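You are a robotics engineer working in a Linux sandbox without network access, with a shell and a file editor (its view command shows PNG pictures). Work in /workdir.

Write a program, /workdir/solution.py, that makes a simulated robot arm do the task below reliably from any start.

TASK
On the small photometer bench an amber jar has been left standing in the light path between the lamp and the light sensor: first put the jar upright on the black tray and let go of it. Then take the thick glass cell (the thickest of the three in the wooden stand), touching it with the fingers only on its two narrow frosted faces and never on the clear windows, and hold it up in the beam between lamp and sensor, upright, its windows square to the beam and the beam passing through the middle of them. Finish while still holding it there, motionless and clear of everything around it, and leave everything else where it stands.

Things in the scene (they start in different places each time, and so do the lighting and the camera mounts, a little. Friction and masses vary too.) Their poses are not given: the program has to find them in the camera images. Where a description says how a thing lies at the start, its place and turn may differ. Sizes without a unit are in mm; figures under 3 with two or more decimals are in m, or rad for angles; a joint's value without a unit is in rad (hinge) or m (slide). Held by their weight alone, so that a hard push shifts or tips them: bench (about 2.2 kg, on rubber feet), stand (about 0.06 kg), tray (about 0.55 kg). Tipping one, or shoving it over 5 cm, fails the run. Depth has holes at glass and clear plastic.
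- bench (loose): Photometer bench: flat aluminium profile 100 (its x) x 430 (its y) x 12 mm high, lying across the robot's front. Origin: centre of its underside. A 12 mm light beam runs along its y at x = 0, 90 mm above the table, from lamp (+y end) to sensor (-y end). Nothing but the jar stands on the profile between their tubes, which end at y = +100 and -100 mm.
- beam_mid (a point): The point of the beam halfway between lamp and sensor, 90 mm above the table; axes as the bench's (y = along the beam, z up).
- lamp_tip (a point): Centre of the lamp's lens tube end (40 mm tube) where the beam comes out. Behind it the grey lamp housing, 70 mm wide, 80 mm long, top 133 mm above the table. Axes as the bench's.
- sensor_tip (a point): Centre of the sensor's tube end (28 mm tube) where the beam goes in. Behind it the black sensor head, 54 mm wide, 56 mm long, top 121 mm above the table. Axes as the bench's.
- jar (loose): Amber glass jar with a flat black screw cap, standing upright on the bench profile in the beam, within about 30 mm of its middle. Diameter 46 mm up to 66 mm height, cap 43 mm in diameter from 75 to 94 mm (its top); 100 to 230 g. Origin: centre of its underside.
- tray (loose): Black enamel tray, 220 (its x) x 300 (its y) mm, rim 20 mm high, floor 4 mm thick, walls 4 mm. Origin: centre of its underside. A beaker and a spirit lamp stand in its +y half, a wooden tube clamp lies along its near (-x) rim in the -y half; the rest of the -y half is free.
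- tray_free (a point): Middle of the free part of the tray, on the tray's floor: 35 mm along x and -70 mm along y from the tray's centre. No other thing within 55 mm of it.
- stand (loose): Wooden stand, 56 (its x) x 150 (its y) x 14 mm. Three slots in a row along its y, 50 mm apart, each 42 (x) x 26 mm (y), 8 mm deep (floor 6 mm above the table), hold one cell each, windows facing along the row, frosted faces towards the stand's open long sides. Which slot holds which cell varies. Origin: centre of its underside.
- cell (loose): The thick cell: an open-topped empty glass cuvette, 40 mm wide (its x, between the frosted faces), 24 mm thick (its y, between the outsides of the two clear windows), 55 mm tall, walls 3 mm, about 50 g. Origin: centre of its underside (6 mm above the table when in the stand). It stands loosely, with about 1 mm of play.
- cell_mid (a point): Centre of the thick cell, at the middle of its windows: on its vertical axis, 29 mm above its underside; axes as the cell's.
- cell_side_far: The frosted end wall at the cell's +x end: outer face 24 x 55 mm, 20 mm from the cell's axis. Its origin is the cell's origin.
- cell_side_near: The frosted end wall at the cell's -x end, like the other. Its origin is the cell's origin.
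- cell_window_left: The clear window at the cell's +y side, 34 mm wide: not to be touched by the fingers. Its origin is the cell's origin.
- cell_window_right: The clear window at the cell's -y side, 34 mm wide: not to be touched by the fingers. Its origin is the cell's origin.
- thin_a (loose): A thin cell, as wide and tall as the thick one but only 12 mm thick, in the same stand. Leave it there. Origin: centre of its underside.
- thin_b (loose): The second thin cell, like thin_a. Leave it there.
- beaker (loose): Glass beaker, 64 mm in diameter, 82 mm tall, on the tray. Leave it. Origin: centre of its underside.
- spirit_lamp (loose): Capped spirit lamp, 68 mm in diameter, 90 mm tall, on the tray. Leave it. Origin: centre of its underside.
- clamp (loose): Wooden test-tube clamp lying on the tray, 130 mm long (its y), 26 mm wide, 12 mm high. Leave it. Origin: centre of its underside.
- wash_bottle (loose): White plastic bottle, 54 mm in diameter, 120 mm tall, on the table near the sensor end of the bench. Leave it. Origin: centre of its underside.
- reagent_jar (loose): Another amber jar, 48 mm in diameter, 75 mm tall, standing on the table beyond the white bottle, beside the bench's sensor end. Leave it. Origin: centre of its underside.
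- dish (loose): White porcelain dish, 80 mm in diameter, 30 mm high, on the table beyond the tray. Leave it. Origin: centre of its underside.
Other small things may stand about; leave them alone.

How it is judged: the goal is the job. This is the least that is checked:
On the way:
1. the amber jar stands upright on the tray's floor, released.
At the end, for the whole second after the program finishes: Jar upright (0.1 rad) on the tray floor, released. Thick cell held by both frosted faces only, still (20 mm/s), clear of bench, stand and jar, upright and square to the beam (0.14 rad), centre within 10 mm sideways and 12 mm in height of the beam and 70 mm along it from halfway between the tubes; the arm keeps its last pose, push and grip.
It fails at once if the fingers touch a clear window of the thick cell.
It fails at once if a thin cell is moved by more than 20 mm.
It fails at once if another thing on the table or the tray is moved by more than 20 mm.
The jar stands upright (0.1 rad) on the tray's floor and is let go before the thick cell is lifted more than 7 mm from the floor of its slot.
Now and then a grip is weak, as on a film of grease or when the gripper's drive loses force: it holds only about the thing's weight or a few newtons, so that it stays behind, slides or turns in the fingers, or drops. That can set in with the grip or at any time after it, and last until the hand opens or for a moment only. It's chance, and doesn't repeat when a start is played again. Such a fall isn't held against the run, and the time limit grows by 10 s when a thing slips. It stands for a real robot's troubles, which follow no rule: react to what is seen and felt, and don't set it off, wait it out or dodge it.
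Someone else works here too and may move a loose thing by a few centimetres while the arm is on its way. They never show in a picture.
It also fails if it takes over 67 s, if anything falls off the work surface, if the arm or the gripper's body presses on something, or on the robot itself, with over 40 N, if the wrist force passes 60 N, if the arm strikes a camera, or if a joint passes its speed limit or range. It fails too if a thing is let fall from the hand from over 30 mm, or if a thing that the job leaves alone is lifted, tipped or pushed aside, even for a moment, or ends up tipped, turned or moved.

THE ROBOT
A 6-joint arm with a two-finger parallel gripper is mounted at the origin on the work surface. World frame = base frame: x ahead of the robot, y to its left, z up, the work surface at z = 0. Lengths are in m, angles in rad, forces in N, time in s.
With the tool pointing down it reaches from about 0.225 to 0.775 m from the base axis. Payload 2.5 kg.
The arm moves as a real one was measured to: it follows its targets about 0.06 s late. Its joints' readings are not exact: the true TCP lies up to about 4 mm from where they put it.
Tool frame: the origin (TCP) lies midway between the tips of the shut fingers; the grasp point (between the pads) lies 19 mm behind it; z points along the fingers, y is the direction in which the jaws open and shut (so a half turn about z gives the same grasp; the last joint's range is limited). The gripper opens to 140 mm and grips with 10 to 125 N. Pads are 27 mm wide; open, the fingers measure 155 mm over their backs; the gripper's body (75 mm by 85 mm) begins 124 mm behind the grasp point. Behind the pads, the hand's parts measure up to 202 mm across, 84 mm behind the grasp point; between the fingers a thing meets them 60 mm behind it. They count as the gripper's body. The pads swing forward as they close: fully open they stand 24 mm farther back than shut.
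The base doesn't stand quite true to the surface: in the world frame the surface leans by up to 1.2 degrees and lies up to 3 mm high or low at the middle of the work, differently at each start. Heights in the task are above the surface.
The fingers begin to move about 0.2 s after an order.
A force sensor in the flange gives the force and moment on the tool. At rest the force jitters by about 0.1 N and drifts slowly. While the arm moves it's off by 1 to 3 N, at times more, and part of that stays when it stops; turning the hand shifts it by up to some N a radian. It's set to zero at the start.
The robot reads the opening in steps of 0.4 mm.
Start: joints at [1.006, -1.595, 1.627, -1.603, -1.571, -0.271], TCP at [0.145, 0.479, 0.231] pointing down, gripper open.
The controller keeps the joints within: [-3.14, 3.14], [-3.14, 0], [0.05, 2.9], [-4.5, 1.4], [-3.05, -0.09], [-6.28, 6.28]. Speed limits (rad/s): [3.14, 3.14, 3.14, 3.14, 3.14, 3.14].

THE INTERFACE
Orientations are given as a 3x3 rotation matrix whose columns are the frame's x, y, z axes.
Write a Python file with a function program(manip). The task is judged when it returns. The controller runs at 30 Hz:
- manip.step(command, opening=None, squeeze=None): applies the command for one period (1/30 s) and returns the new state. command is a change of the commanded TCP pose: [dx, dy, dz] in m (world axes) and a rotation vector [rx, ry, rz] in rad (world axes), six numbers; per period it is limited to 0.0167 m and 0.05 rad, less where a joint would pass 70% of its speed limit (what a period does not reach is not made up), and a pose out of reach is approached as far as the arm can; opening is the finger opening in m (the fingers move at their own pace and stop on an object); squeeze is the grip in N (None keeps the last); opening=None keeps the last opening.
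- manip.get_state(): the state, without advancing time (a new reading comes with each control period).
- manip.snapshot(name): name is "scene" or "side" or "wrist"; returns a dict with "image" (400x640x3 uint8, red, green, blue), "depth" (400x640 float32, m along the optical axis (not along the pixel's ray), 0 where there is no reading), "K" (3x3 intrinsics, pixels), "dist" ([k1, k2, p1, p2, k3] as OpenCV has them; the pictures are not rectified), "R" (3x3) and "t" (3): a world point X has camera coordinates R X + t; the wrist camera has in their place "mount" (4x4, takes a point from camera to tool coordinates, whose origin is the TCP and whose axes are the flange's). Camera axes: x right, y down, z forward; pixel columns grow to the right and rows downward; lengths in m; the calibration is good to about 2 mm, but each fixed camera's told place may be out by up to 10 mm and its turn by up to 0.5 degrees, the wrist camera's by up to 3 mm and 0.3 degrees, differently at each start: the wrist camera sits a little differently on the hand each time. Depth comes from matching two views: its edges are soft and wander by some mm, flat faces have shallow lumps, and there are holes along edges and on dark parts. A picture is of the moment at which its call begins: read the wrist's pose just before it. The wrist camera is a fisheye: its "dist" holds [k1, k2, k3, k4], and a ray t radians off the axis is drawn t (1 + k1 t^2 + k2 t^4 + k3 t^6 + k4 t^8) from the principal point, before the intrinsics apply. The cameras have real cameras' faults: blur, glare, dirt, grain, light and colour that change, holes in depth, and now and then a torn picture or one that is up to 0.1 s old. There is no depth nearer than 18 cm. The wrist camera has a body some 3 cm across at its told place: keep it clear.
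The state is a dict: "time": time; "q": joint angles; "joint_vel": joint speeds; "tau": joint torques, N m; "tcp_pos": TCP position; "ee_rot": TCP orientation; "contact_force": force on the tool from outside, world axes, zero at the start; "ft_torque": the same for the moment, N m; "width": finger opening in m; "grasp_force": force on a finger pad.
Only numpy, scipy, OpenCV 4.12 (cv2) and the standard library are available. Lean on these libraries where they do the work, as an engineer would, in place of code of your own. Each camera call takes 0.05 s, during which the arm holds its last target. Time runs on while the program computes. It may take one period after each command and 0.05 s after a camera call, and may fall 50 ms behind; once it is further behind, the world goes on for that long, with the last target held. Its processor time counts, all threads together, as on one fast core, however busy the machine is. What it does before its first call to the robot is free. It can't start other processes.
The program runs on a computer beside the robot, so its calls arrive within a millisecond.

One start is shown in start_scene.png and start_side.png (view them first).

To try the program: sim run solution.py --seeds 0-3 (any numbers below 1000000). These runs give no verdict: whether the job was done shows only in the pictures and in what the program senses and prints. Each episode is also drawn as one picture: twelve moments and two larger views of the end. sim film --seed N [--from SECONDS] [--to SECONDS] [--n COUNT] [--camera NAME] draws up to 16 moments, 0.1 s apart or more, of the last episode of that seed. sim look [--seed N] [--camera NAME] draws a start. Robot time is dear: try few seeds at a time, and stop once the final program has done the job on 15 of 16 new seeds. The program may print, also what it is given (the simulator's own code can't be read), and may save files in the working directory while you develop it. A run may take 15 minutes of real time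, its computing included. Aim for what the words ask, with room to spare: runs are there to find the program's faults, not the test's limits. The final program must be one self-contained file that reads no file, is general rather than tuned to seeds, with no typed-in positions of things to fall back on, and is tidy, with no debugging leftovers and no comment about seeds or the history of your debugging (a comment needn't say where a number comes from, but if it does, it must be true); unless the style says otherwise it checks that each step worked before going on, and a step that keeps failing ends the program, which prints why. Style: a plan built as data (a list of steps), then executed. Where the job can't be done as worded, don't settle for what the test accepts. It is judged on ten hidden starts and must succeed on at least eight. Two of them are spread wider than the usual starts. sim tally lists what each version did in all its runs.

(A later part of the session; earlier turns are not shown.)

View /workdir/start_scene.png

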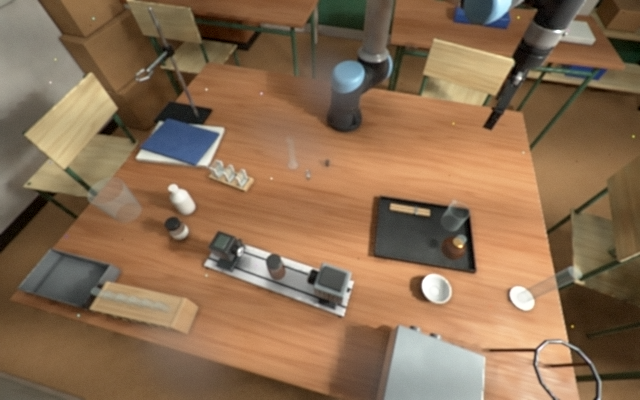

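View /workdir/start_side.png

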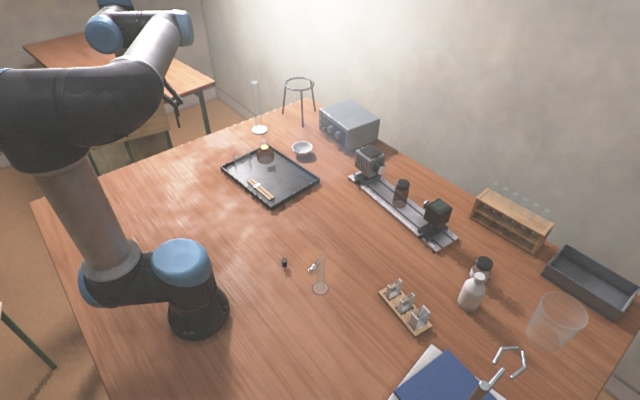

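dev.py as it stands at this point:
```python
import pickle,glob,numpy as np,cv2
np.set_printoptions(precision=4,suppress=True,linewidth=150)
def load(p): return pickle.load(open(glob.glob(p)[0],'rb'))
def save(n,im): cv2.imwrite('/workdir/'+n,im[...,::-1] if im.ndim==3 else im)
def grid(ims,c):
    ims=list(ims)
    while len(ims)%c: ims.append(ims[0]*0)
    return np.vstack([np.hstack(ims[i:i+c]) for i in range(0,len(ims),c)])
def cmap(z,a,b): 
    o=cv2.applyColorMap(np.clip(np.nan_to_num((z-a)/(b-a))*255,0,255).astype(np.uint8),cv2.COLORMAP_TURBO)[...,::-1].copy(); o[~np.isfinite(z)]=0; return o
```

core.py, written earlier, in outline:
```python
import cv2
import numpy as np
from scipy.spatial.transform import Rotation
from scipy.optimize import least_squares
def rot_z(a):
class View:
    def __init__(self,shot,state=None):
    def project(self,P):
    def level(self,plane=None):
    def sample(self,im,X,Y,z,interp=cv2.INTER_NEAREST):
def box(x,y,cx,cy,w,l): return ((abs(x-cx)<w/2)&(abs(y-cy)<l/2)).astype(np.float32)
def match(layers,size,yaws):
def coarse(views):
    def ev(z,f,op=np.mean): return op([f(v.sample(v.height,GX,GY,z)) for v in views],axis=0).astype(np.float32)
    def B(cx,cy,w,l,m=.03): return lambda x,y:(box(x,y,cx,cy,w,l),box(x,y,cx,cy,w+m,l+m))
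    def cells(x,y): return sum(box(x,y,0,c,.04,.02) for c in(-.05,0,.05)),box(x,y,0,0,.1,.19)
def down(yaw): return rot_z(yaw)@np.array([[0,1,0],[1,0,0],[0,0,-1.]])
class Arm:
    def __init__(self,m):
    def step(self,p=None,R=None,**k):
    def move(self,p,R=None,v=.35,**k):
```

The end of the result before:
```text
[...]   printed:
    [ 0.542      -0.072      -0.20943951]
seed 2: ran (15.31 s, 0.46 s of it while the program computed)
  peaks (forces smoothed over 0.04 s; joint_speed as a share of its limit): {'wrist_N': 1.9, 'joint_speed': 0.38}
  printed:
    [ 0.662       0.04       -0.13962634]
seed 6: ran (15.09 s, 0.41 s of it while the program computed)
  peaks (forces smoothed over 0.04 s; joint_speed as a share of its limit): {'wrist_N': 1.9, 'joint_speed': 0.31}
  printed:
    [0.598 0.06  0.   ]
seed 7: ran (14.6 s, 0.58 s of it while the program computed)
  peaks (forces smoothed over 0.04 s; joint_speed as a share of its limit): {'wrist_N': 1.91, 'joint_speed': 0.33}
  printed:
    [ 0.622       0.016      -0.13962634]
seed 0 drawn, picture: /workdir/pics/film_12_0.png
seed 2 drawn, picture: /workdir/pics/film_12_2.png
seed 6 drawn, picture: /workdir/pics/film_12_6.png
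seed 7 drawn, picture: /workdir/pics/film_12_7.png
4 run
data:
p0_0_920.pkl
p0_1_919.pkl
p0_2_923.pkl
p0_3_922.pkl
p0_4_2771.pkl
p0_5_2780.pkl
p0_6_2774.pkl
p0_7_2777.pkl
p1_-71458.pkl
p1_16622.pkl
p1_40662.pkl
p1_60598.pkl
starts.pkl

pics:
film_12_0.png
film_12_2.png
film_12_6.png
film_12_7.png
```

```bash
cd /workdir; cat > v3.py <<'E'
from dev import *; from core import *
D=[load(f) for f in sorted(glob.glob('data/p1_*'))]
ims=[]
for n in ['tray','bench_hi','bench_lo','stand_hi','stand_mid','stand_lo']:
    v=View(*D[0][n]).level(); ims+= [v.image,cmap(v.height,-.01,.14)]
save('a.png',grid(ims[:6],2));save('b.png',grid(ims[6:],2))
for d in D:
    print([View(x).level().plane for x in d['fixed']])
    for n in ['start','tray','bench_hi','bench_lo','stand_hi','stand_mid','stand_lo']: 
        v=View(*d[n]).level();print(n,v.plane,v.plane@[*v.eye[:2],1],d[n][1]['contact_force'],d[n][1]['width'])
L=D[0]['log']
for l in L[::6]: print(round(l['time'],2),(l['tcp_pos']-l['cmd'])*1000,l['contact_force'],l['width'],l['grasp_force'])
E
python3 v3.py
```

View /workdir/a.png

View /workdir/b.png

View /workdir/pics/film_12_0.png

```text
[array([-0.0066,  0.0173,  0.0166]), array([-0.0068,  0.0157,  0.0015])]
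start [0.0091 0.0077 0.0068] 0.012670531065176752 [ 0.0903 -0.1019 -0.218 ] 0.14004
tray [0.0006 0.0079 0.0077] 0.011098821984742265 [-2.5773  0.4668 -0.0947] 0.09000000000000001
bench_hi [-0.0016  0.0042  0.0064] 0.005338219794016158 [-0.8121  0.7308 -0.4348] 0.09000000000000001
bench_lo [-0.0012  0.0044  0.0062] 0.005543940895496485 [-0.753   0.0598 -0.0302] 0.09000000000000001
stand_hi [-0.0043  0.0026  0.0051] 0.0028447361456071874 [-1.3587  0.7281  0.0261] 0.09000000000000001
stand_mid [-0.0043  0.0026  0.0047] 0.0024488140291873866 [-1.813  -0.3806  0.0937] 0.07488
stand_lo [-0.0035  0.0028  0.0048] 0.0030963817147855958 [-1.6364  0.0399  0.0292] 0.07488
[array([ 0.0045,  0.0182, -0.0012]), array([ 0.0098,  0.0176, -0.0025])]
start [ 0.0143  0.0161 -0.0031] 0.008415412785120861 [-0.0783  0.0297 -0.108 ] 0.14004
tray [ 0.0164  0.0036 -0.0025] 0.006033237708408206 [-1.0918  0.8857  0.0853] 0.09000000000000001
bench_hi [ 0.008   0.0106 -0.0004] 0.005331415271561948 [-0.8547  0.792   0.313 ] 0.09000000000000001
bench_lo [0.006  0.011  0.0015] 0.0064076533057130045 [-0.5104  0.3743  0.2862] 0.09000000000000001
stand_hi [ 0.0121  0.0057 -0.0063] -0.0016358069320814373 [-0.0707  1.2972 -0.1609] 0.09000000000000001
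stand_mid [ 0.0118  0.0056 -0.0061] -0.0015136120333042328 [-0.7255  0.2578  0.4924] 0.07488
stand_lo [ 0.0126  0.0061 -0.0058] -0.0005454349146264874 [-0.5005  0.4738  0.3809] 0.07488
[array([ 0.0031,  0.022 , -0.0065]), array([0.0096, 0.0171, 0.0006])]
start [ 0.0115  0.0145 -0.0037] 0.006342351500510114 [ 0.29   -0.062  -0.2867] 0.14004
tray [ 0.0098  0.0087 -0.0034] 0.002685448373850671 [-0.228   0.7614 -0.4094] 0.09000000000000001
bench_hi [ 0.0102  0.0083 -0.0057] 0.001937297514793897 [-0.2516  0.1609 -0.0737] 0.09000000000000001
bench_lo [ 0.0106  0.0086 -0.0057] 0.0026176422616544714 [ 0.405  -0.2822  0.1421] 0.09000000000000001
stand_hi [ 0.0051  0.0052 -0.0058] -0.005000936877544173 [-0.6829 -0.7736  0.4263] 0.09000000000000001
stand_mid [ 0.0048  0.0051 -0.0057] -0.004939687349834488 [-0.6942 -0.564  -0.0918] 0.07488
stand_lo [ 0.0059  0.0052 -0.0056] -0.0037810543945798643 [-1.0585 -1.1742  0.2025] 0.07488
[array([-0.0113,  0.0043,  0.0125]), array([-0.0081,  0.0027,  0.011 ])]
start [-0.0031 -0.0003  0.0116] 0.010919485979219089 [0.237  0.0687 0.1652] 0.14004
tray [-0.0106 -0.0017  0.0128] 0.007472314828611345 [-1.4983  0.7529 -0.1403] 0.09000000000000001
bench_hi [-0.0111 -0.0033  0.0102] 0.003055284349508522 [-1.961   0.6791 -0.001 ] 0.09000000000000001
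bench_lo [-0.0113 -0.0018  0.0106] 0.003443927931570571 [-1.3453 -0.0724  0.5279] 0.09000000000000001
stand_hi [-0.0158 -0.0065  0.0086] 0.003876988629043593 [-1.6691  0.0116 -0.286 ] 0.09000000000000001
stand_mid [-0.0156 -0.0067  0.0087] 0.004121262503580296 [-2.156   0.3215  0.5281] 0.07488
stand_lo [-0.0151 -0.0065  0.009 ] 0.004125868379624637 [-1.7581 -0.1283  0.4213] 0.07488
0.57 [-0.0035  0.0054  0.0059] [ 0.0596  0.0371 -0.2498] 0.14004 0.0
0.78 [0.0027 0.0043 0.0001] [-0.0941 -0.1341 -0.1281] 0.14004 0.0
1.02 [-0.7725  0.4799  0.1041] [ 0.4985  0.5737 -0.2981] 0.14004 0.0
1.23 [-5.0623  3.0348  0.5583] [-1.1017  0.4487 -0.3006] 0.10944000000000001 0.0
1.43 [-10.0128   6.1245   1.2219] [-1.4215  0.9103 -0.7707] 0.09000000000000001 0.0
1.62 [-13.3306   8.1861   1.6446] [-1.5834  1.542   0.7889] 0.09000000000000001 0.0
1.82 [-13.7251   8.4439   1.6432] [-1.4876  0.5296  0.1976] 0.09000000000000001 0.0
2.02 [-11.1036   6.7799   1.3366] [-0.9774  0.6388 -0.8872] 0.09000000000000001 0.0
2.23 [-6.3824  3.8386  0.7027] [-2.376  -0.1816  0.0484] 0.09000000000000001 0.0
2.42 [-1.655   0.9427  0.1501] [-2.2308  0.0946 -0.3023] 0.09000000000000001 0.0
2.62 [ 0.0544 -0.0534 -0.0421] [-2.3237  0.0054 -0.1782] 0.09000000000000001 0.0
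2.83 [ 0.0064 -0.0043  0.0059] [-2.4456  0.2739 -0.3344] 0.09000000000000001 0.0
3.08 [-0.2254  0.7349 -0.0342] [-2.0771  0.7371 -0.4478] 0.09000000000000001 0.0
3.27 [-1.0959  3.6468 -0.1811] [-2.824   1.5018  0.0883] 0.09000000000000001 0.0
3.48 [-2.2534  7.5456 -0.3573] [-2.5712  1.3498 -0.3722] 0.09000000000000001 0.0
3.67 [-3.3438 11.3351 -0.5219] [-3.1157  1.418  -0.3786] 0.09000000000000001 0.0
3.88 [-4.1423 14.2383 -0.5905] [-1.5305  1.3897 -0.07  ] 0.09000000000000001 0.0
4.08 [-4.567  15.7085 -0.6715] [-1.4744  0.3307  0.4212] 0.09000000000000001 0.0
4.28 [-4.5001 15.5002 -0.6827] [-1.363   0.6316  0.5443] 0.09000000000000001 0.0
4.47 [-3.9898 13.641  -0.6043] [-1.0076  1.2632 -0.8946] 0.09000000000000001 0.0
4.67 [-3.0873 10.4508 -0.501 ] [-1.0249 -0.2149 -0.1413] 0.09000000000000001 0.0
4.88 [-1.9559  6.54   -0.3534] [-0.8842 -0.1593 -0.3727] 0.09000000000000001 0.0
5.08 [-0.8543  2.7718 -0.196 ] [-0.8351 -0.6348 -0.403 ] 0.09000000000000001 0.0
5.28 [-0.1057  0.2907 -0.0692] [-0.9955  0.1094 -0.1126] 0.09000000000000001 0.0
5.47 [ 0.0015 -0.0181 -0.0007] [-0.994   0.6983 -0.2996] 0.09000000000000001 0.0
5.72 [-0.0042 -0.0533  0.1293] [-0.8425  0.568  -0.043 ] 0.09000000000000001 0.0
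5.92 [-0.7272 -5.4759  9.6646] [-0.4562 -0.5841  2.3908] 0.09000000000000001 0.0
6.12 [-1.0401 -4.0419  7.2306] [-0.7774  0.9635 -1.205 ] 0.09000000000000001 0.0
6.33 [-0.1631  0.2263 -0.3027] [-0.9283  0.1738  0.1461] 0.09000000000000001 0.0
6.53 [ 0.0039  0.0094 -0.0007] [-0.9238  0.3241 -0.0261] 0.09000000000000001 0.0
6.78 [-0.3769  0.1477 -7.1405] [-1.1095  0.0601 -2.4966] 0.09000000000000001 0.0
6.97 [  0.0613  -0.0135 -10.11  ] [-0.7959  0.6183  0.8842] 0.09000000000000001 0.0
7.17 [ 0.3245 -0.0911  0.3892] [-0.8945  0.6493  0.1717] 0.09000000000000001 0.0
7.38 [2.5046 3.2155 0.2652] [ 0.5853  1.4124 -0.0533] 0.09000000000000001 0.0
7.58 [6.8756 8.658  0.8216] [ 0.3194  1.8216 -0.8694] 0.09000000000000001 0.0
7.78 [ 9.8053 12.258   1.2312] [-0.8919  1.6449 -0.0162] 0.09000000000000001 0.0
7.97 [ 9.714  12.1067  1.2585] [-1.8861  0.1568 -0.3057] 0.09000000000000001 0.0
8.18 [6.6247 8.2792 0.8545] [-2.456   0.3805  0.0296] 0.09000000000000001 0.0
8.38 [2.2653 2.8446 0.2847] [-2.4869 -0.6228 -0.6682] 0.09000000000000001 0.0
8.57 [-0.0632 -0.0706 -0.0192] [-1.5058  0.5235 -0.1867] 0.09000000000000001 0.0
8.78 [-0.0032 -0.0045  0.0041] [-0.9684  0.6752 -0.2757] 0.09000000000000001 0.0
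9.03 [ 0.147  -0.1699  4.3794] [-2.0222 -0.026   2.0367] 0.09000000000000001 0.0
9.22 [ 0.2644 -0.309  14.2618] [-2.4628 -0.057   0.4919] 0.07488 0.0
9.43 [-0.2851  0.3574  5.6622] [-2.1475  0.4974 -1.0892] 0.07488 0.0
9.62 [-0.0827  0.099  -0.2077] [-1.6356  0.3337  0.684 ] 0.07488 0.0
9.82 [-0.0008  0.0033 -0.0025] [-1.813  -0.3806  0.0937] 0.07488 0.0
10.07 [-0.7842 -8.978   1.0644] [-2.2023 -1.4488  0.0548] 0.07488 0.0
10.28 [ -0.9021 -10.2503   1.2534] [-2.124   0.3931 -0.0955] 0.07488 0.0
10.47 [0.0487 0.1427 0.0996] [-1.4466  0.7286 -0.2138] 0.07488 0.0
10.68 [0.0092 0.0255 0.0166] [-1.7501  0.298   0.0313] 0.07488 0.0
10.93 [0.0024 0.0045 0.0073] [-1.814   0.3248 -0.1626] 0.07488 0.0
11.12 [-0.0029  0.0026  0.0061] [-1.6043  0.1079 -0.1705] 0.04428 0.0
11.32 [ 0.0001 -0.0002  0.0073] [-1.9167  0.3326 -0.0606] 0.03996 0.0
11.53 [ 0.0001 -0.0002  0.0073] [-1.7682  0.0598  0.0065] 0.03996 0.0
11.72 [-0.0034 -0.0026  0.0023] [-1.8884  0.2134  0.0482] 0.03996 0.0
11.97 [0.0024 0.0045 0.0073] [-1.6551 -0.1812 -0.1812] 0.03996 0.0
12.18 [-0.0028 -0.0032  0.0073] [-1.7106 -0.0744 -0.0834] 0.0342 0.0
12.38 [-0.002   0.0144  0.0005] [-1.7753  0.4132 -0.4104] 0.0 0.0
12.57 [0.0018 0.0051 0.0023] [-1.6664  0.136   0.2557] 0.0 0.0
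12.78 [0.0053 0.0074 0.0073] [-1.9576  0.2019 -0.0833] 0.0 0.0
12.97 [0.0053 0.0074 0.0073] [-1.7108  0.4188 -0.1696] 0.0 0.0
```

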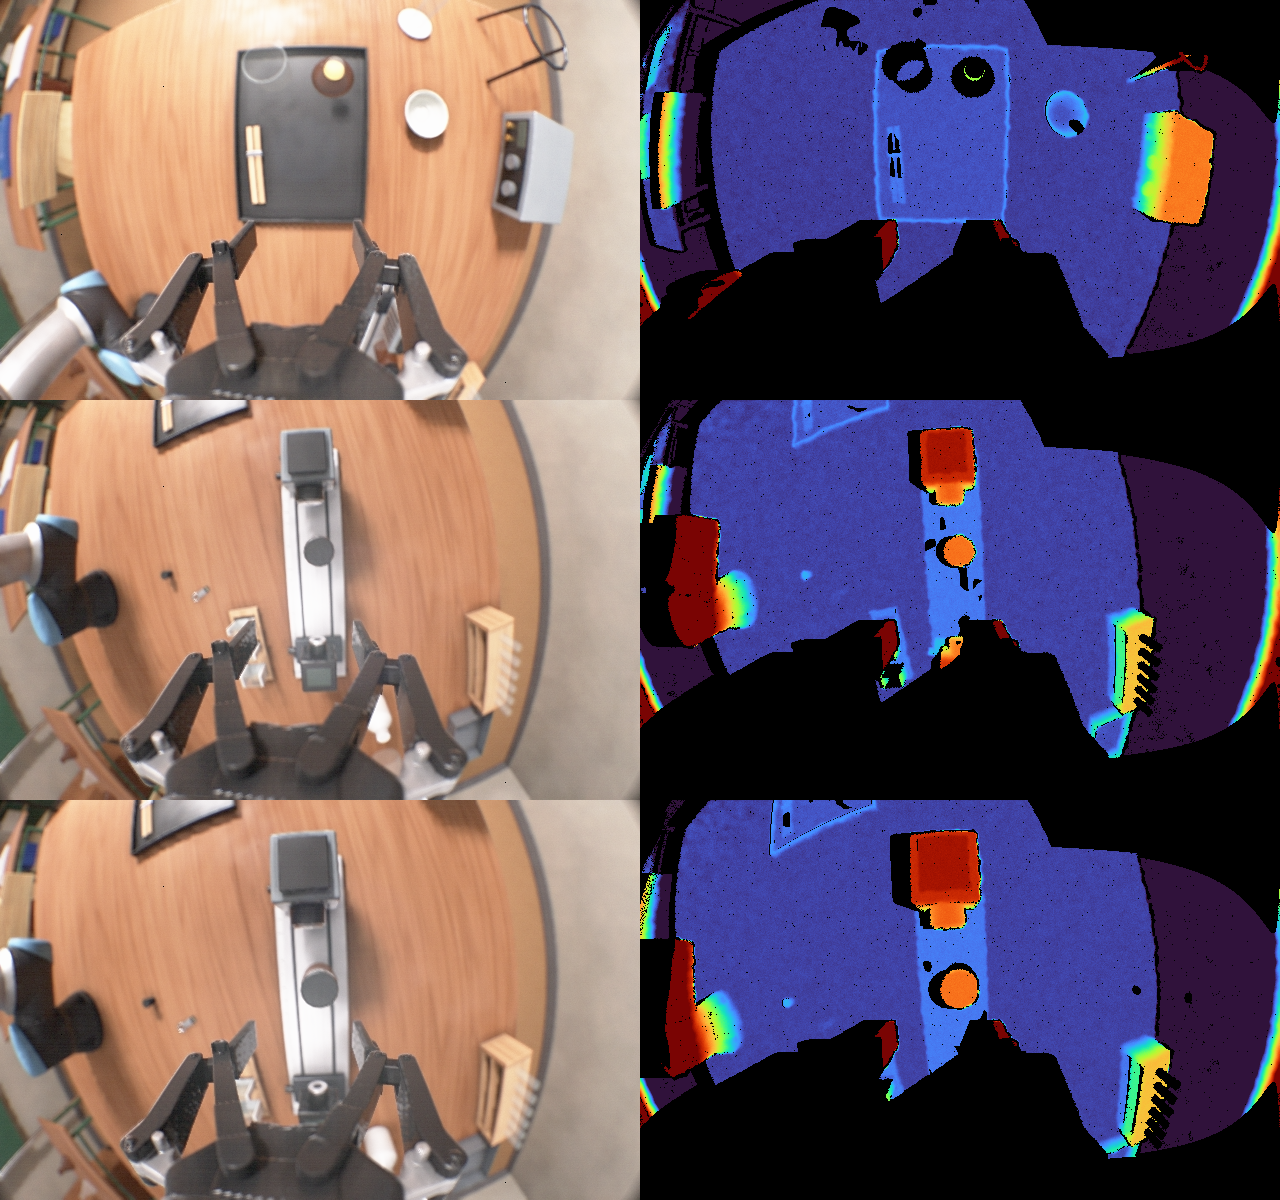

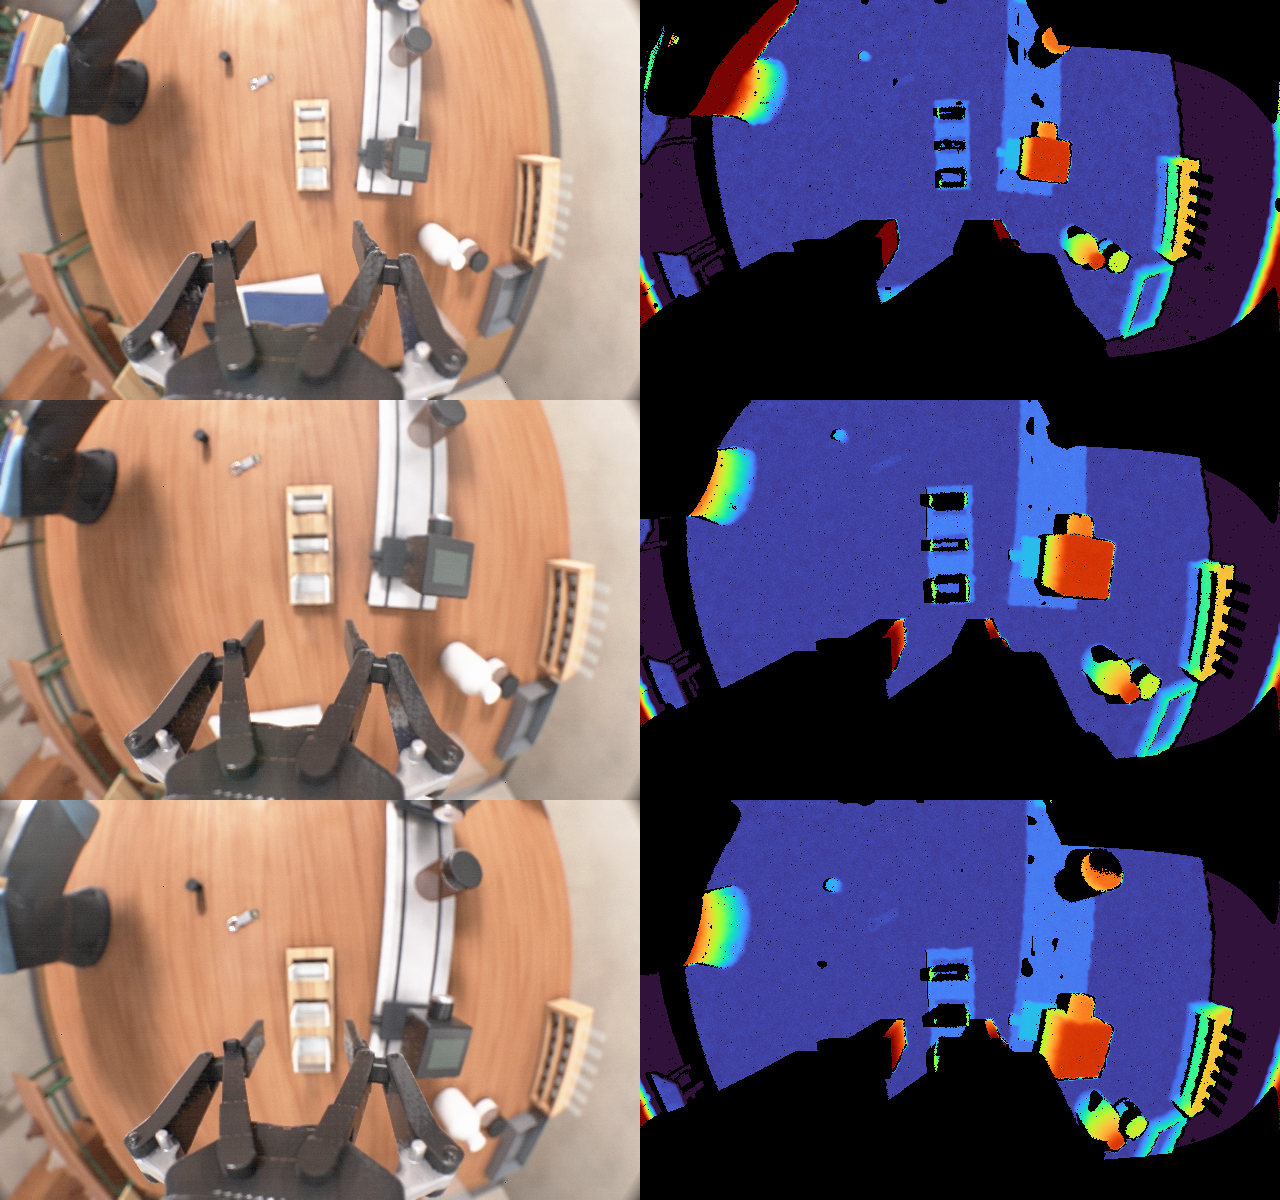

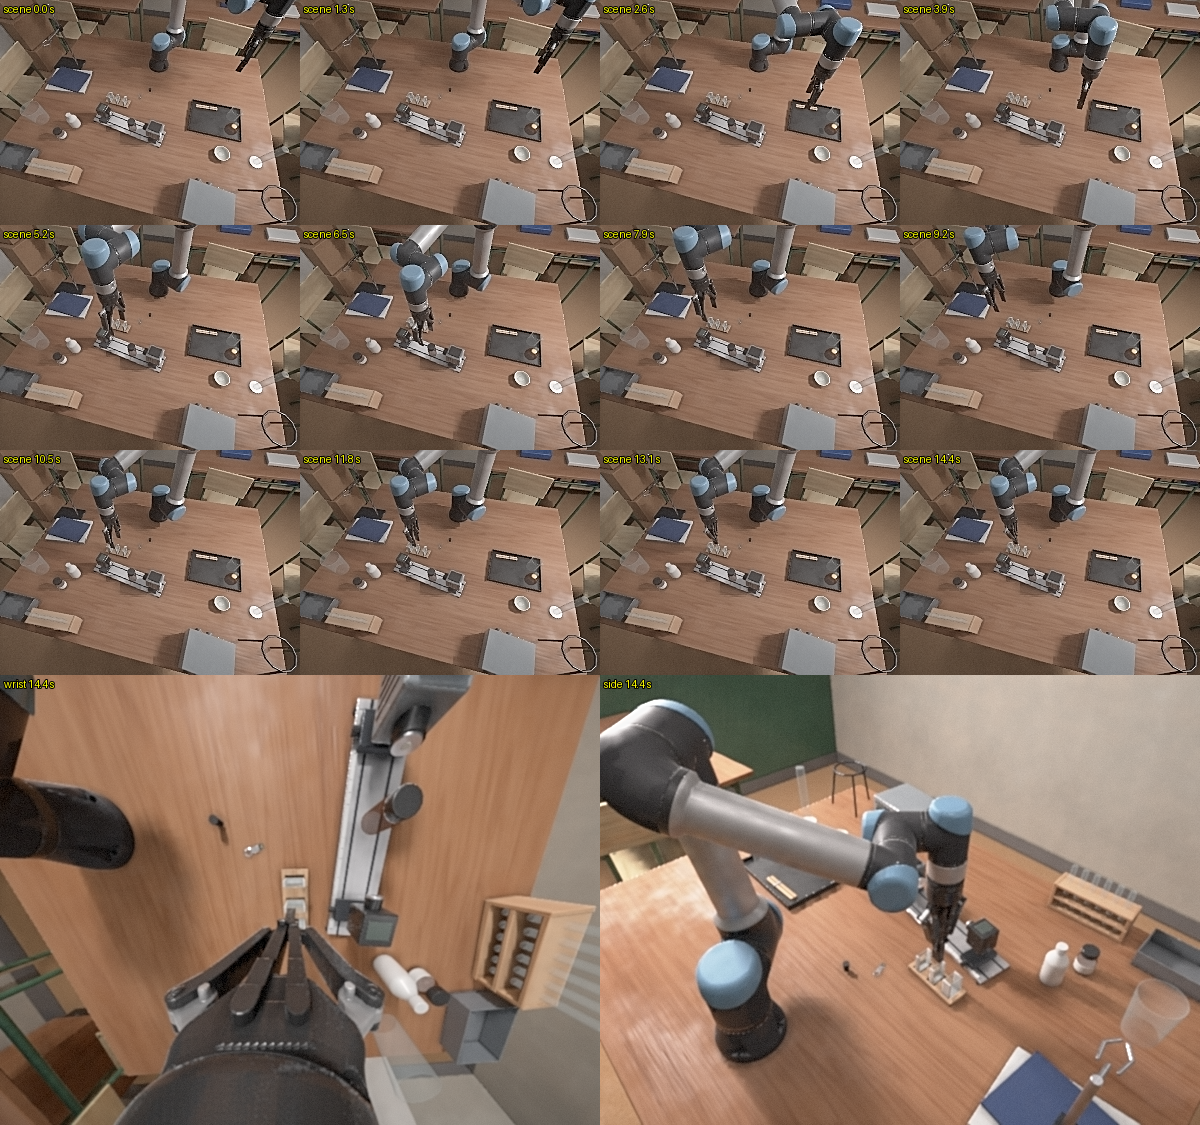

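```bash
cd /workdir; cat > v4.py <<'E'
from dev import *; from core import *
D=[load(f) for f in sorted(glob.glob('data/p1_*'))]
def patch(v,o,z,w,l,r):
    y,x=np.meshgrid(np.arange(l/2,-l/2,-r),np.arange(-w/2,w/2,r),indexing='ij')
    X=o[0]+np.cos(o[2])*x-np.sin(o[2])*y;Y=o[1]+np.sin(o[2])*x+np.cos(o[2])*y
    return v.sample(v.image,X,Y,z,cv2.INTER_CUBIC),v.sample(v.height,X,Y,z)
ims=[]
for n in ['stand_mid','stand_lo']:
  for d in D:
    v=View(*d[n]).level(); a,h=patch(v,d['coarse'][2],.014,.11,.22,.0005); ims+=[a,cmap(h,-.005,.065)]
save('a.png',grid(ims,8))
ims=[]
for d in D:
    v=View(*d['bench_hi']).level(); a,h=patch(v,d['coarse'][0],.012,.18,.5,.001); ims+=[a,cmap(h,-.005,.03)]
for d in D:
    v=View(*d['bench_hi']).level(); a,h=patch(v,d['coarse'][0],.133,.18,.5,.001); ims+=[a,cmap(h,.08,.14)]
save('b.png',grid(ims,8))
ims=[]
for n in ['stand_lo','w40','w0']:
  for d in D: ims.append(cv2.resize(d[n][0]['image'][190:290,225:385],None,fx=3,fy=3,interpolation=cv2.INTER_CUBIC))
for d in D: 
    z=d['stand_lo'][0]['depth'][190:290,225:385].copy();z[z==0]=np.nan
    ims.append(cv2.resize(cmap(z,.17,.26),None,fx=3,fy=3,interpolation=0))
save('c.png',grid(ims,4))
E
python3 v4.py
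```

View /workdir/a.png

View /workdir/b.png

View /workdir/c.png

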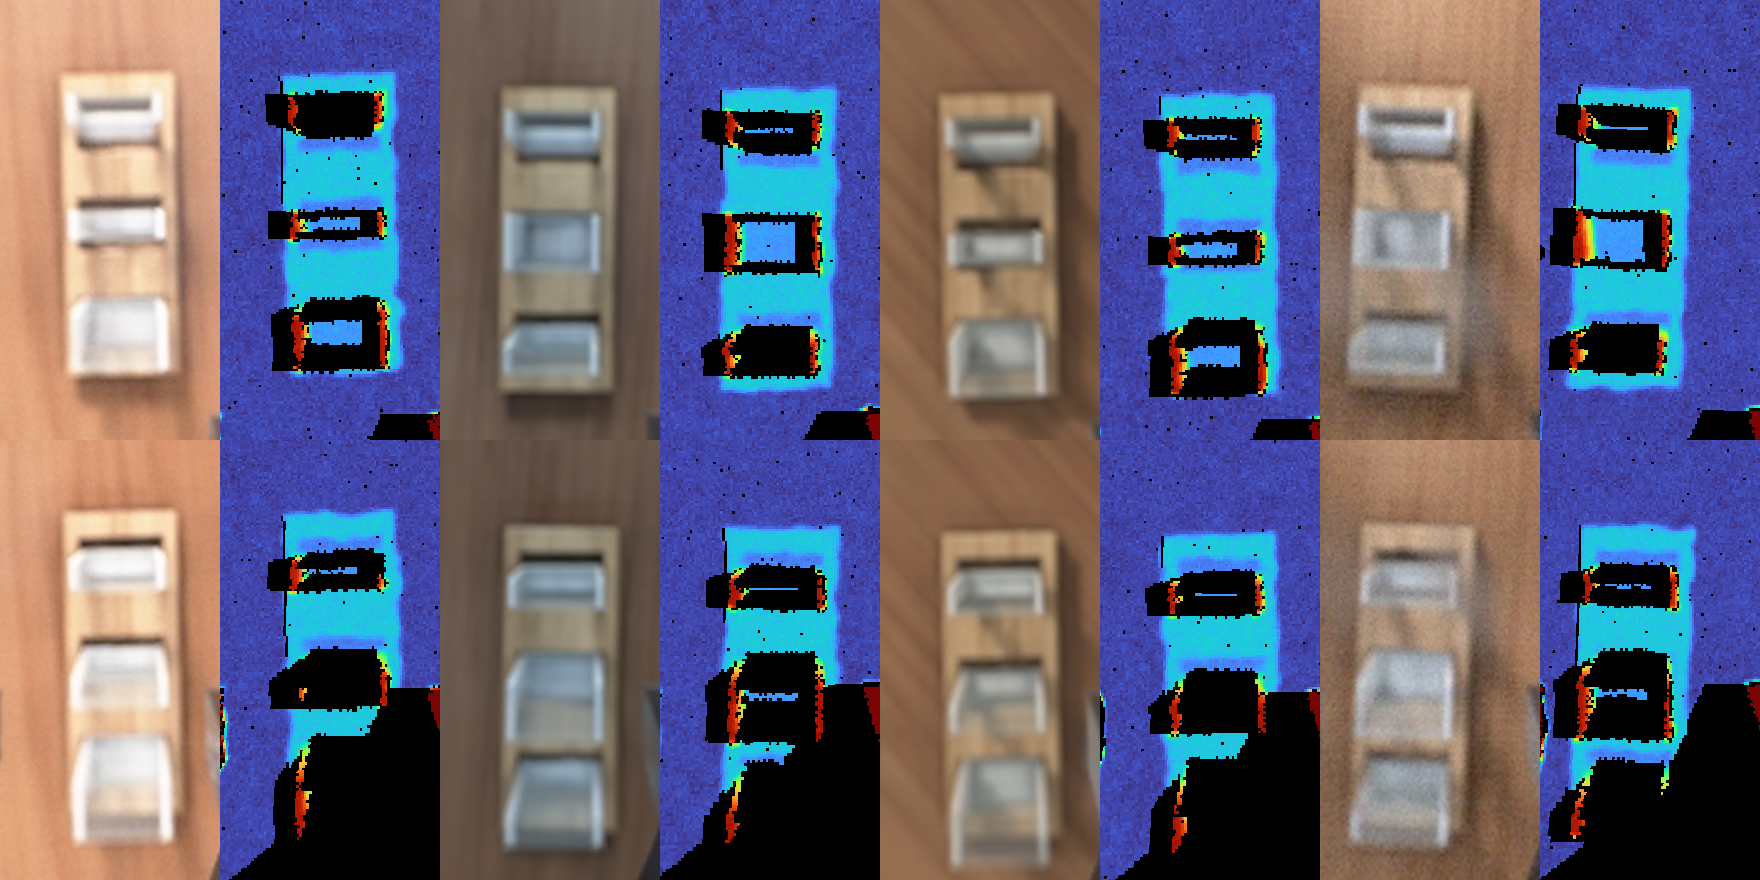

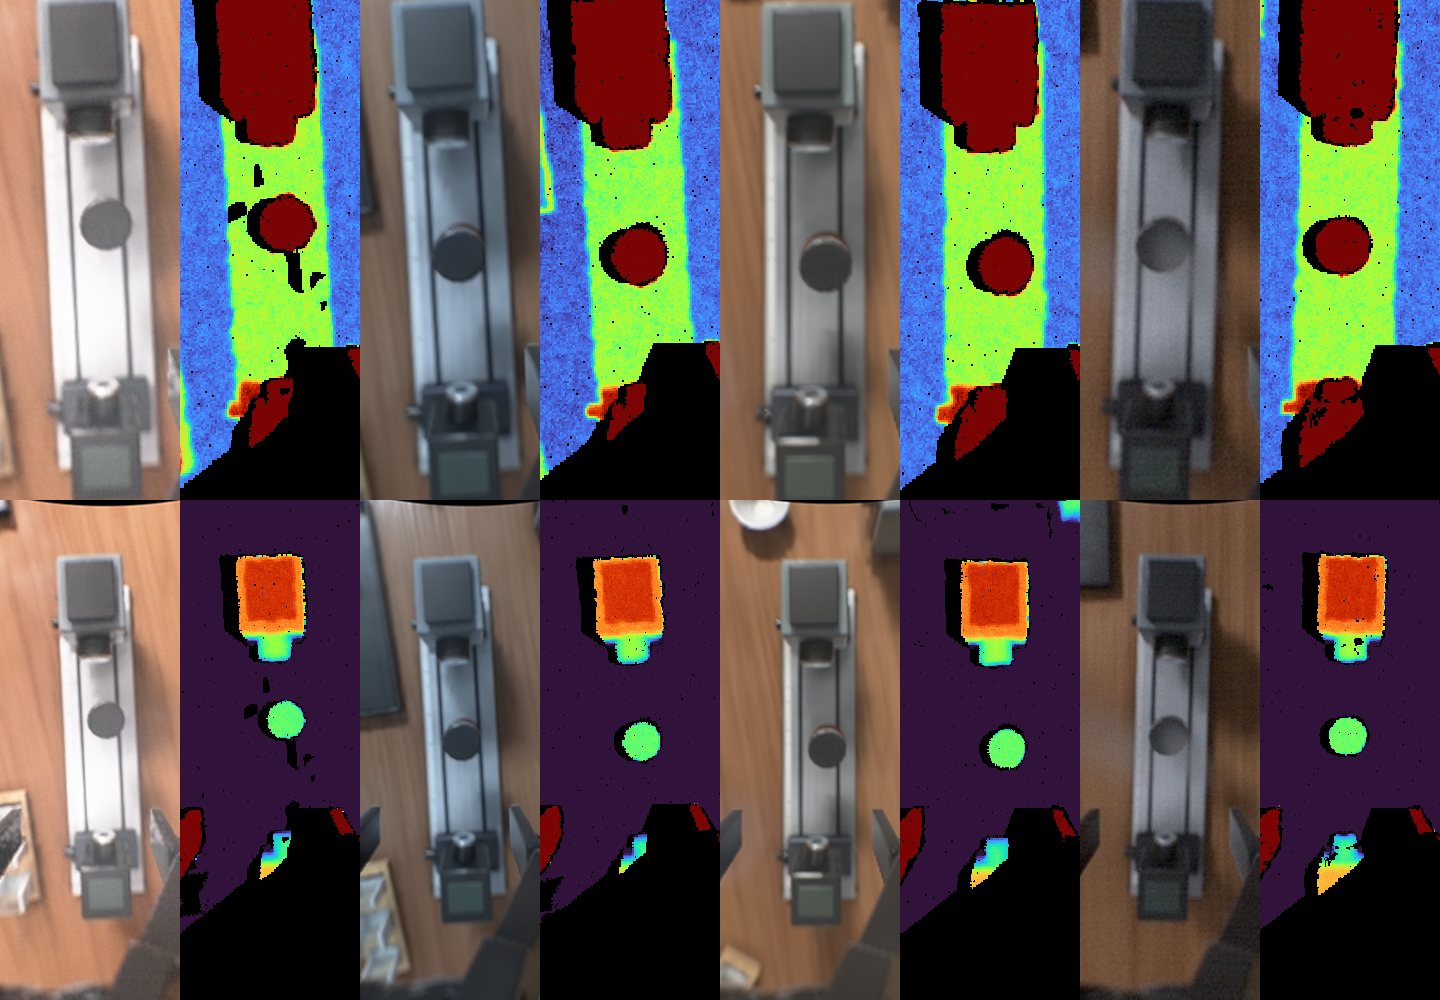

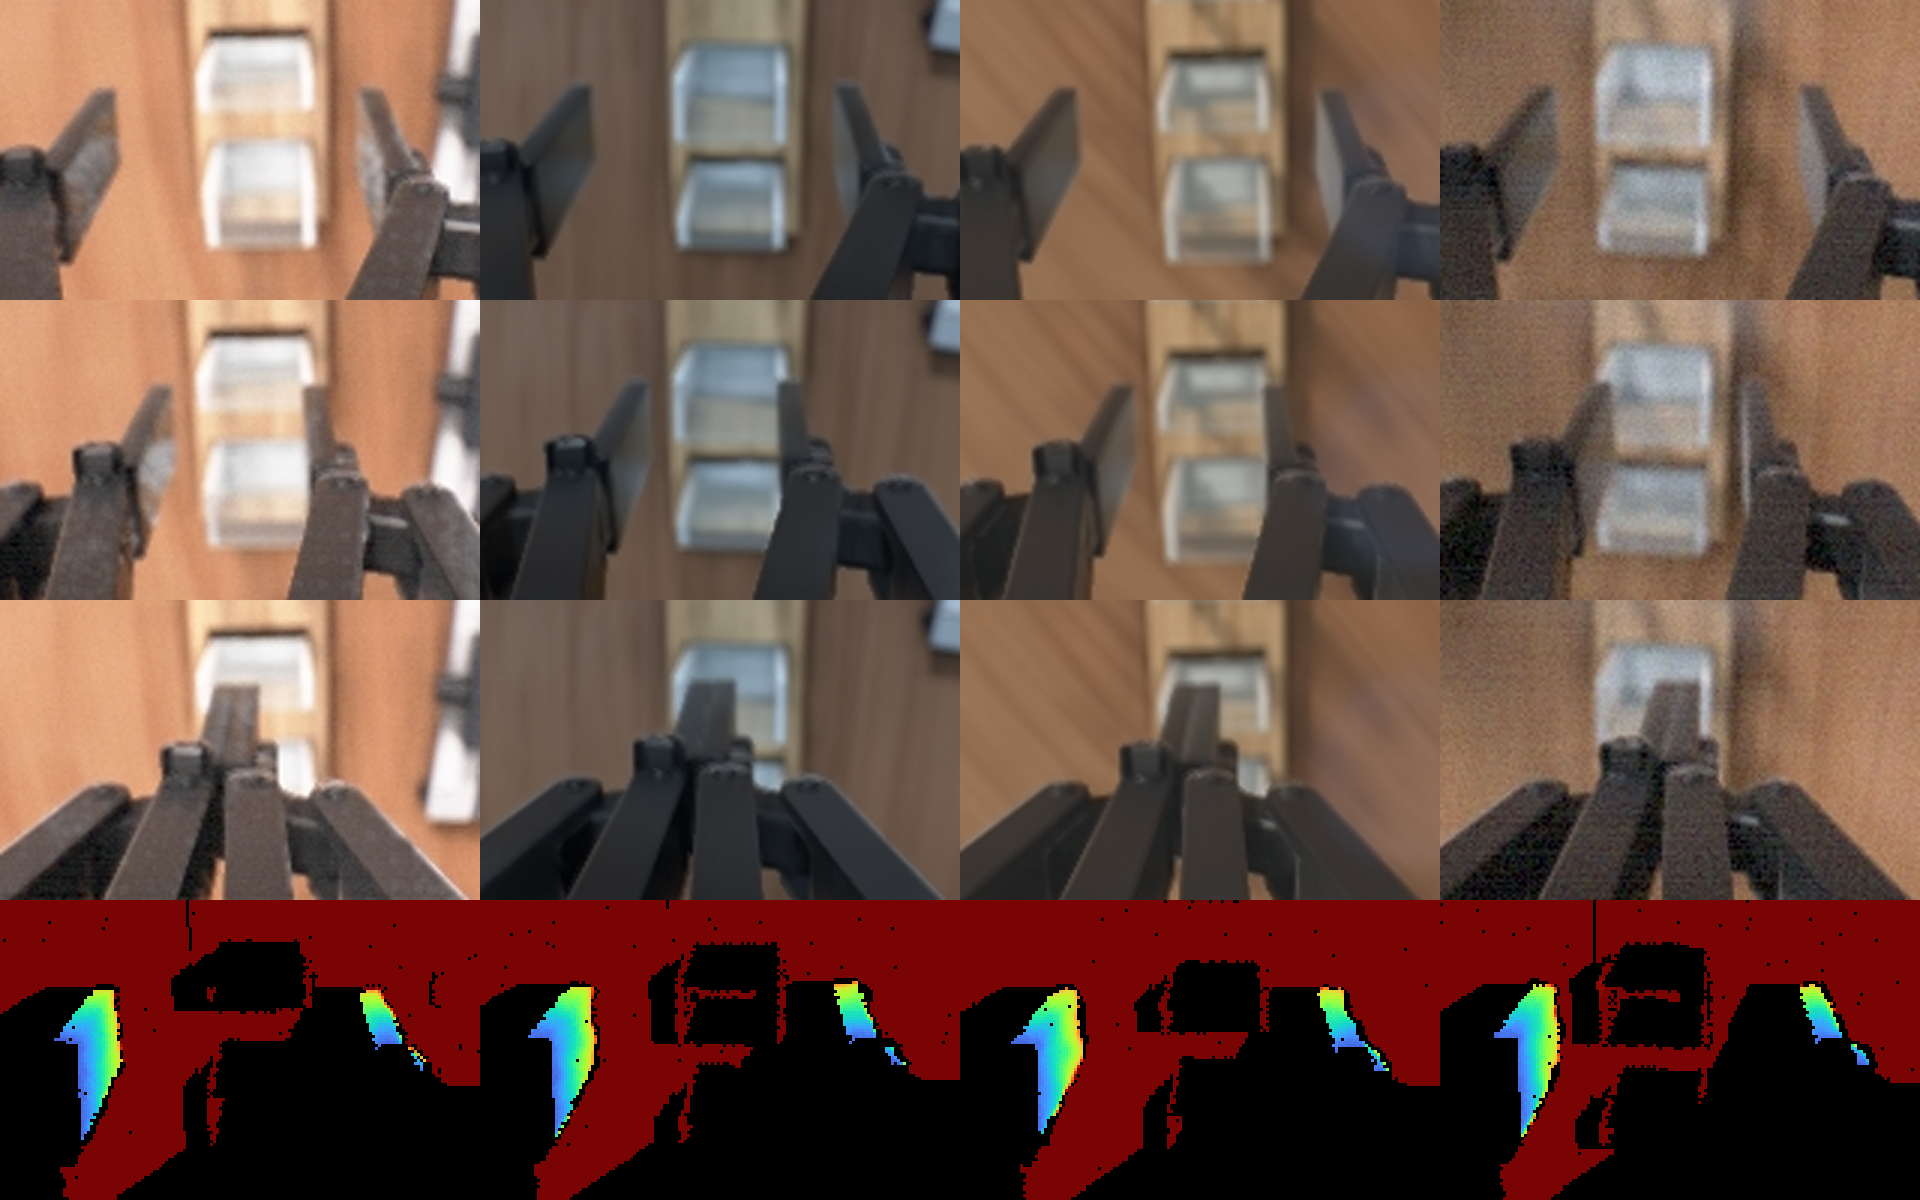

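```bash
cd /workdir; cat > v5.py <<'E'
from dev import *; from core import *
from scipy.optimize import minimize
import time
D=[load(f) for f in sorted(glob.glob('data/p1_*'))]
def rect_edges(cx,cy,w,l,low,top,step=.003):
    out=[]
    for nx,ny,half,ext in[(1,0,w/2,l),(-1,0,w/2,l),(0,1,l/2,w),(0,-1,l/2,w)]:
        for t in np.arange(-ext/2+step/2,ext/2,step): out.append([cx+nx*half+abs(ny)*t,cy+ny*half+abs(nx)*t,nx,ny,low,top])
    return np.array(out)
def ring(r,low,top):
    a=np.linspace(0,2*np.pi,48,endpoint=False);return np.c_[r*np.cos(a),r*np.sin(a),np.cos(a),np.sin(a),a*0+low,a*0+top]
def fit(v,E,pose,wd,wc):
    h=np.nan_to_num(v.height,nan=0); col=cv2.GaussianBlur(np.log(v.image.astype(np.float32)+12),(0,0),.7)
    def geo(p):
        R=rot_z(p[2])[:2,:2];return E[:,:2]@R.T+p[:2],E[:,2:4]@R.T
    P,N=geo(pose); facing=((v.eye[:2]-P)*N).sum(1)>0
    z=np.where(facing,(E[:,4]+E[:,5])/2,E[:,5])
    off=np.array([-.003,-.002,-.001,.001,.002,.003])[:,None]
    def cost(d):
        P,N=geo(pose+d*[.001,.001,.015]);X,Y=P[:,0]+off*N[:,0],P[:,1]+off*N[:,1]
        s=np.clip((v.sample(h,X,Y,z+0*X,cv2.INTER_LINEAR)-E[:,4])/(E[:,5]-E[:,4]),0,1)
        c=v.sample(col,X[2:4],Y[2:4],z+0*X[2:4],cv2.INTER_LINEAR)
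        dc=np.linalg.norm(c[0]-c[1],axis=1)
        return -wd*(s[:3].mean()-s[3:].mean())-wc*np.mean(dc/(dc+.4))
    import itertools
    d0=min(itertools.product(range(-12,13,3),range(-12,13,3),[-3,0,3]),key=lambda d:cost(np.array(d)))
    r=minimize(cost,d0,method='Nelder-Mead',options=dict(initial_simplex=d0+np.r_[np.zeros((1,3)),2*np.eye(3)],xatol=.05,fatol=1e-4))
    return pose+r.x*[.001,.001,.015],-r.fun
if __name__=='__main__':
  for d in D:
    print()
    for n in ['stand_hi','stand_mid','stand_lo']:
        v=View(*d[n]).level(); t=time.time()
        print(n,*[(p*1000).round(1).tolist()+[round(float(s),2)] for p,s in [fit(v,rect_edges(0,0,.056,.15,0,.014),d['coarse'][2],*w) for w in[(1,0),(0,1),(1,1)]]],time.time()-t)
    for n in ['bench_hi','bench_lo']:
        v=View(*d[n]).level(); E=rect_edges(0,0,.1,.43,0,.012);E=E[abs(E[:,1])<.1]
        E=np.r_[E,rect_edges(0,.161,.07,.08,.11,.127)]
        print(n,*[(p*1000).round(1).tolist()+[round(float(s),2)] for p,s in [fit(v,E,d['coarse'][0],*w) for w in[(1,0),(0,1),(1,1)]]])
        m=(abs(v.height-.106)<.006)&(np.hypot(*(v.points[...,:2]-d['coarse'][0][:2]).T).T<.07)
        c=np.r_[v.points[m][:,:2].mean(0),0];print('  cap',np.median(v.height[m]),c*1000,*[(p*1000).round(1).tolist()[:2]+[round(float(s),2)] for p,s in [fit(v,ring(.0215,.095,.106),c,*w) for w in[(1,0),(0,1),(1,1)]]])
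  # pads
  for d in D:
   for n in ['tray','bench_hi','bench_lo','stand_hi','stand_mid','stand_lo','w40','w0']:
    sh,s=d[n]; v=View(sh,dict(ee_rot=np.eye(3),tcp_pos=np.zeros(3))); w=s['width']
    col=cv2.GaussianBlur(np.log(v.image.astype(np.float32)+12),(0,0),.7)
    def cost(q):
        dx,dy,th,zt=q*.001
        P=[];N=[]
        for sg in(-1,1):
            for z in np.linspace(-.002,-.025,10): P.append([.0135,sg*(w/2+th),zt+z]);N.append([0,1,0])
            for y in np.linspace(.001,th-.001,4): P.append([.0135,sg*(w/2+y),zt]);N.append([1,0,0])
            if w>.06:
              for x in np.linspace(-.012,.012,10): P.append([x,sg*w/2,zt]);N.append([0,1,0])
        P=np.array(P)+[dx,dy,0];N=np.array(N)*.0008
        c=cv2.remap(col,v.project(np.array([P+N,P-N])),None,cv2.INTER_LINEAR);dc=np.linalg.norm(c[0]-c[1],axis=1)
        return -np.mean(dc/(dc+.6))
    zt=-(np.sqrt(100**2-7**2)-np.sqrt(100**2-(w*500+-5)**2))
    r=min((minimize(lambda q:cost(np.r_[q,zt]),[a,b,7.5],method='Nelder-Mead',options=dict(initial_simplex=np.array([a,b,7.5])+np.r_[np.zeros((1,3)),np.eye(3)])) for a in(-2,2) for b in(-2,2)),key=lambda r:r.fun)
    print(n,w,round(zt,1),r.x.round(2),round(r.fun,2))
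   print()
E
python3 v5.py
```

```text

stand_hi [394.8, -194.2, -59.3, 0.55] [394.2, -195.0, -65.7, 0.4] [394.5, -194.4, -63.2, 0.94] 0.7191016674041748
stand_mid [395.6, -194.9, -61.5, 0.63] [394.7, -194.2, -64.6, 0.46] [395.2, -194.7, -65.4, 1.08] 0.7262187004089355
stand_lo [397.3, -194.3, -48.3, 0.48] [396.3, -193.0, -63.6, 0.45] [396.7, -193.6, -58.7, 0.91] 0.5732898712158203
bench_hi [549.9, -72.3, -158.2, 0.47] [548.5, -80.3, -160.9, 0.41] [548.9, -78.4, -159.0, 0.88]
  cap 0.105428286 [562.826  -46.6955   0.    ] [562.9, -43.7, 0.41] [563.9, -46.1, 0.43] [564.6, -45.5, 0.8]
bench_lo [551.2, -71.6, -148.3, 0.48] [550.4, -74.4, -170.5, 0.44] [551.0, -72.2, -166.6, 0.9]
  cap 0.105605885 [564.2018 -45.3927   0.    ] [563.8, -45.3, 0.53] [565.0, -44.2, 0.49] [564.7, -44.8, 1.04]

stand_hi [474.8, -217.9, 82.7, 0.59] [474.5, -218.1, 76.1, 0.46] [474.7, -218.0, 80.3, 1.04] 0.6492834091186523
stand_mid [474.8, -216.9, 82.6, 0.74] [474.2, -217.4, 79.3, 0.5] [474.7, -217.1, 78.6, 1.23] 0.5855598449707031
stand_lo [476.5, -217.3, 81.2, 0.52] [475.6, -215.6, 78.6, 0.47] [476.1, -217.1, 78.0, 0.97] 0.48928332328796387
bench_hi [628.6, 8.6, -83.3, 0.52] [628.8, 11.6, -83.3, 0.44] [628.7, 8.6, -82.6, 0.94]
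  cap 0.10561173 [632.2227  19.2799   0.    ] [631.6, 21.2, 0.49] [633.6, 21.0, 0.47] [632.5, 21.7, 0.94]
bench_lo [629.3, 9.8, -82.6, 0.49] [629.1, 11.9, -81.1, 0.48] [629.2, 10.2, -81.8, 0.94]
  cap 0.10533083 [633.1589  20.3883   0.    ] [633.0, 21.6, 0.57] [634.4, 22.8, 0.54] [634.1, 22.1, 1.1]

stand_hi [461.7, -309.8, -667.2, 0.57] [462.0, -309.0, -676.5, 0.45] [461.7, -309.6, -669.2, 1.01] 0.645557165145874
stand_mid [462.3, -308.7, -673.7, 0.65] [461.5, -308.5, -676.1, 0.48] [462.0, -308.6, -677.5, 1.12] 0.6794455051422119
stand_lo [463.0, -309.9, -663.4, 0.49] [463.1, -308.0, -675.1, 0.43] [463.3, -309.2, -669.0, 0.91] 0.6780016422271729
bench_hi [664.4, 29.1, -136.7, 0.52] [665.4, 32.8, -139.4, 0.41] [665.4, 33.9, -141.8, 0.9]
  cap 0.106016845 [676.2403  34.9076   0.    ] [679.0, 35.0, 0.52] [678.1, 36.4, 0.5] [678.1, 36.0, 0.98]
bench_lo [664.9, 31.0, -139.8, 0.49] [665.4, 33.2, -138.4, 0.44] [665.4, 33.5, -139.2, 0.91]
  cap 0.10596866 [676.9152  36.172    0.    ] [678.5, 36.7, 0.68] [678.3, 38.1, 0.53] [678.5, 37.3, 1.18]

stand_hi [396.7, -306.5, 47.1, 0.59] [396.4, -306.3, 48.0, 0.39] [396.6, -306.3, 50.0, 0.98] 0.4879741668701172
stand_mid [396.5, -305.8, 52.0, 0.77] [396.1, -305.4, 45.2, 0.43] [396.5, -305.6, 51.0, 1.2] 0.5033793449401855
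stand_lo [397.8, -304.7, 44.1, 0.59] [397.6, -304.3, 46.7, 0.4] [397.8, -304.5, 44.2, 0.99] 0.5218863487243652
bench_hi [593.8, 56.2, -25.4, 0.53] [594.0, 51.4, -29.2, 0.44] [594.0, 58.0, -31.2, 0.96]
  cap 0.10625257 [594.9242  72.5191   0.    ] [593.8, 71.8, 0.57] [594.3, 72.5, 0.42] [594.1, 72.5, 0.99]
bench_lo [594.7, 58.2, -41.3, 0.48] [594.4, 52.3, -27.9, 0.47] [594.7, 60.2, -29.1, 0.94]
  cap 0.10620623 [595.6026  73.9957   0.    ] [594.2, 72.8, 0.64] [595.7, 73.0, 0.42] [595.2, 72.3, 1.06]
tray 0.09000000000000001 -8.1 [-5.17  1.85  6.21] -0.32
bench_hi 0.09000000000000001 -8.1 [-4.    1.89  7.49] -0.33
bench_lo 0.09000000000000001 -8.1 [-4.79  2.08  8.21] -0.28
stand_hi 0.09000000000000001 -8.1 [-4.39  2.08  7.45] -0.35
stand_mid 0.07488 -5.2 [-4.25  1.76  7.18] -0.31
stand_lo 0.07488 -5.2 [-4.54  1.65  7.71] -0.3
w40 0.03996 -0.9 [-3.93  2.23  7.4 ] -0.28
w0 0.0 0.1 [-3.96  2.13  7.05] -0.47

tray 0.09000000000000001 -8.1 [-0.41  0.76  6.88] -0.36
bench_hi 0.09000000000000001 -8.1 [-2.84  0.43  7.34] -0.38
bench_lo 0.09000000000000001 -8.1 [-2.91  0.79  7.62] -0.32
stand_hi 0.09000000000000001 -8.1 [-2.76  0.78  7.12] -0.38
stand_mid 0.07488 -5.2 [-3.18  0.73  7.64] -0.34
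stand_lo 0.07488 -5.2 [-3.22  0.39  7.69] -0.27
w40 0.03996 -0.9 [-2.7   0.97  7.32] -0.25
w0 0.0 0.1 [-2.91  0.71  7.36] -0.48

tray 0.09000000000000001 -8.1 [-3.34  1.9   7.7 ] -0.27
bench_hi 0.09000000000000001 -8.1 [-3.76  1.97  7.14] -0.32
bench_lo 0.09000000000000001 -8.1 [-3.99  1.85  7.2 ] -0.28
stand_hi 0.09000000000000001 -8.1 [-3.76  2.09  7.1 ] -0.35
stand_mid 0.07488 -5.2 [-4.23  1.81  7.44] -0.32
stand_lo 0.07488 -5.2 [-4.5   1.62  7.53] -0.32
w40 0.03996 -0.9 [-3.61  2.22  7.  ] -0.26
w0 0.0 0.1 [-3.92  2.16  7.19] -0.51

tray 0.09000000000000001 -8.1 [ 1.08  1.47 12.09] -0.33
bench_hi 0.09000000000000001 -8.1 [-3.04  1.82  7.6 ] -0.33
bench_lo 0.09000000000000001 -8.1 [-3.43  1.96  8.41] -0.34
stand_hi 0.09000000000000001 -8.1 [-2.42  2.11  7.41] -0.41
stand_mid 0.07488 -5.2 [-3.3   1.95  7.87] -0.29
stand_lo 0.07488 -5.2 [-2.8   2.35  7.59] -0.24
w40 0.03996 -0.9 [ 7.13 -0.51 -0.44] -0.35
w0 0.0 0.1 [-2.96  2.31  7.09] -0.46
```

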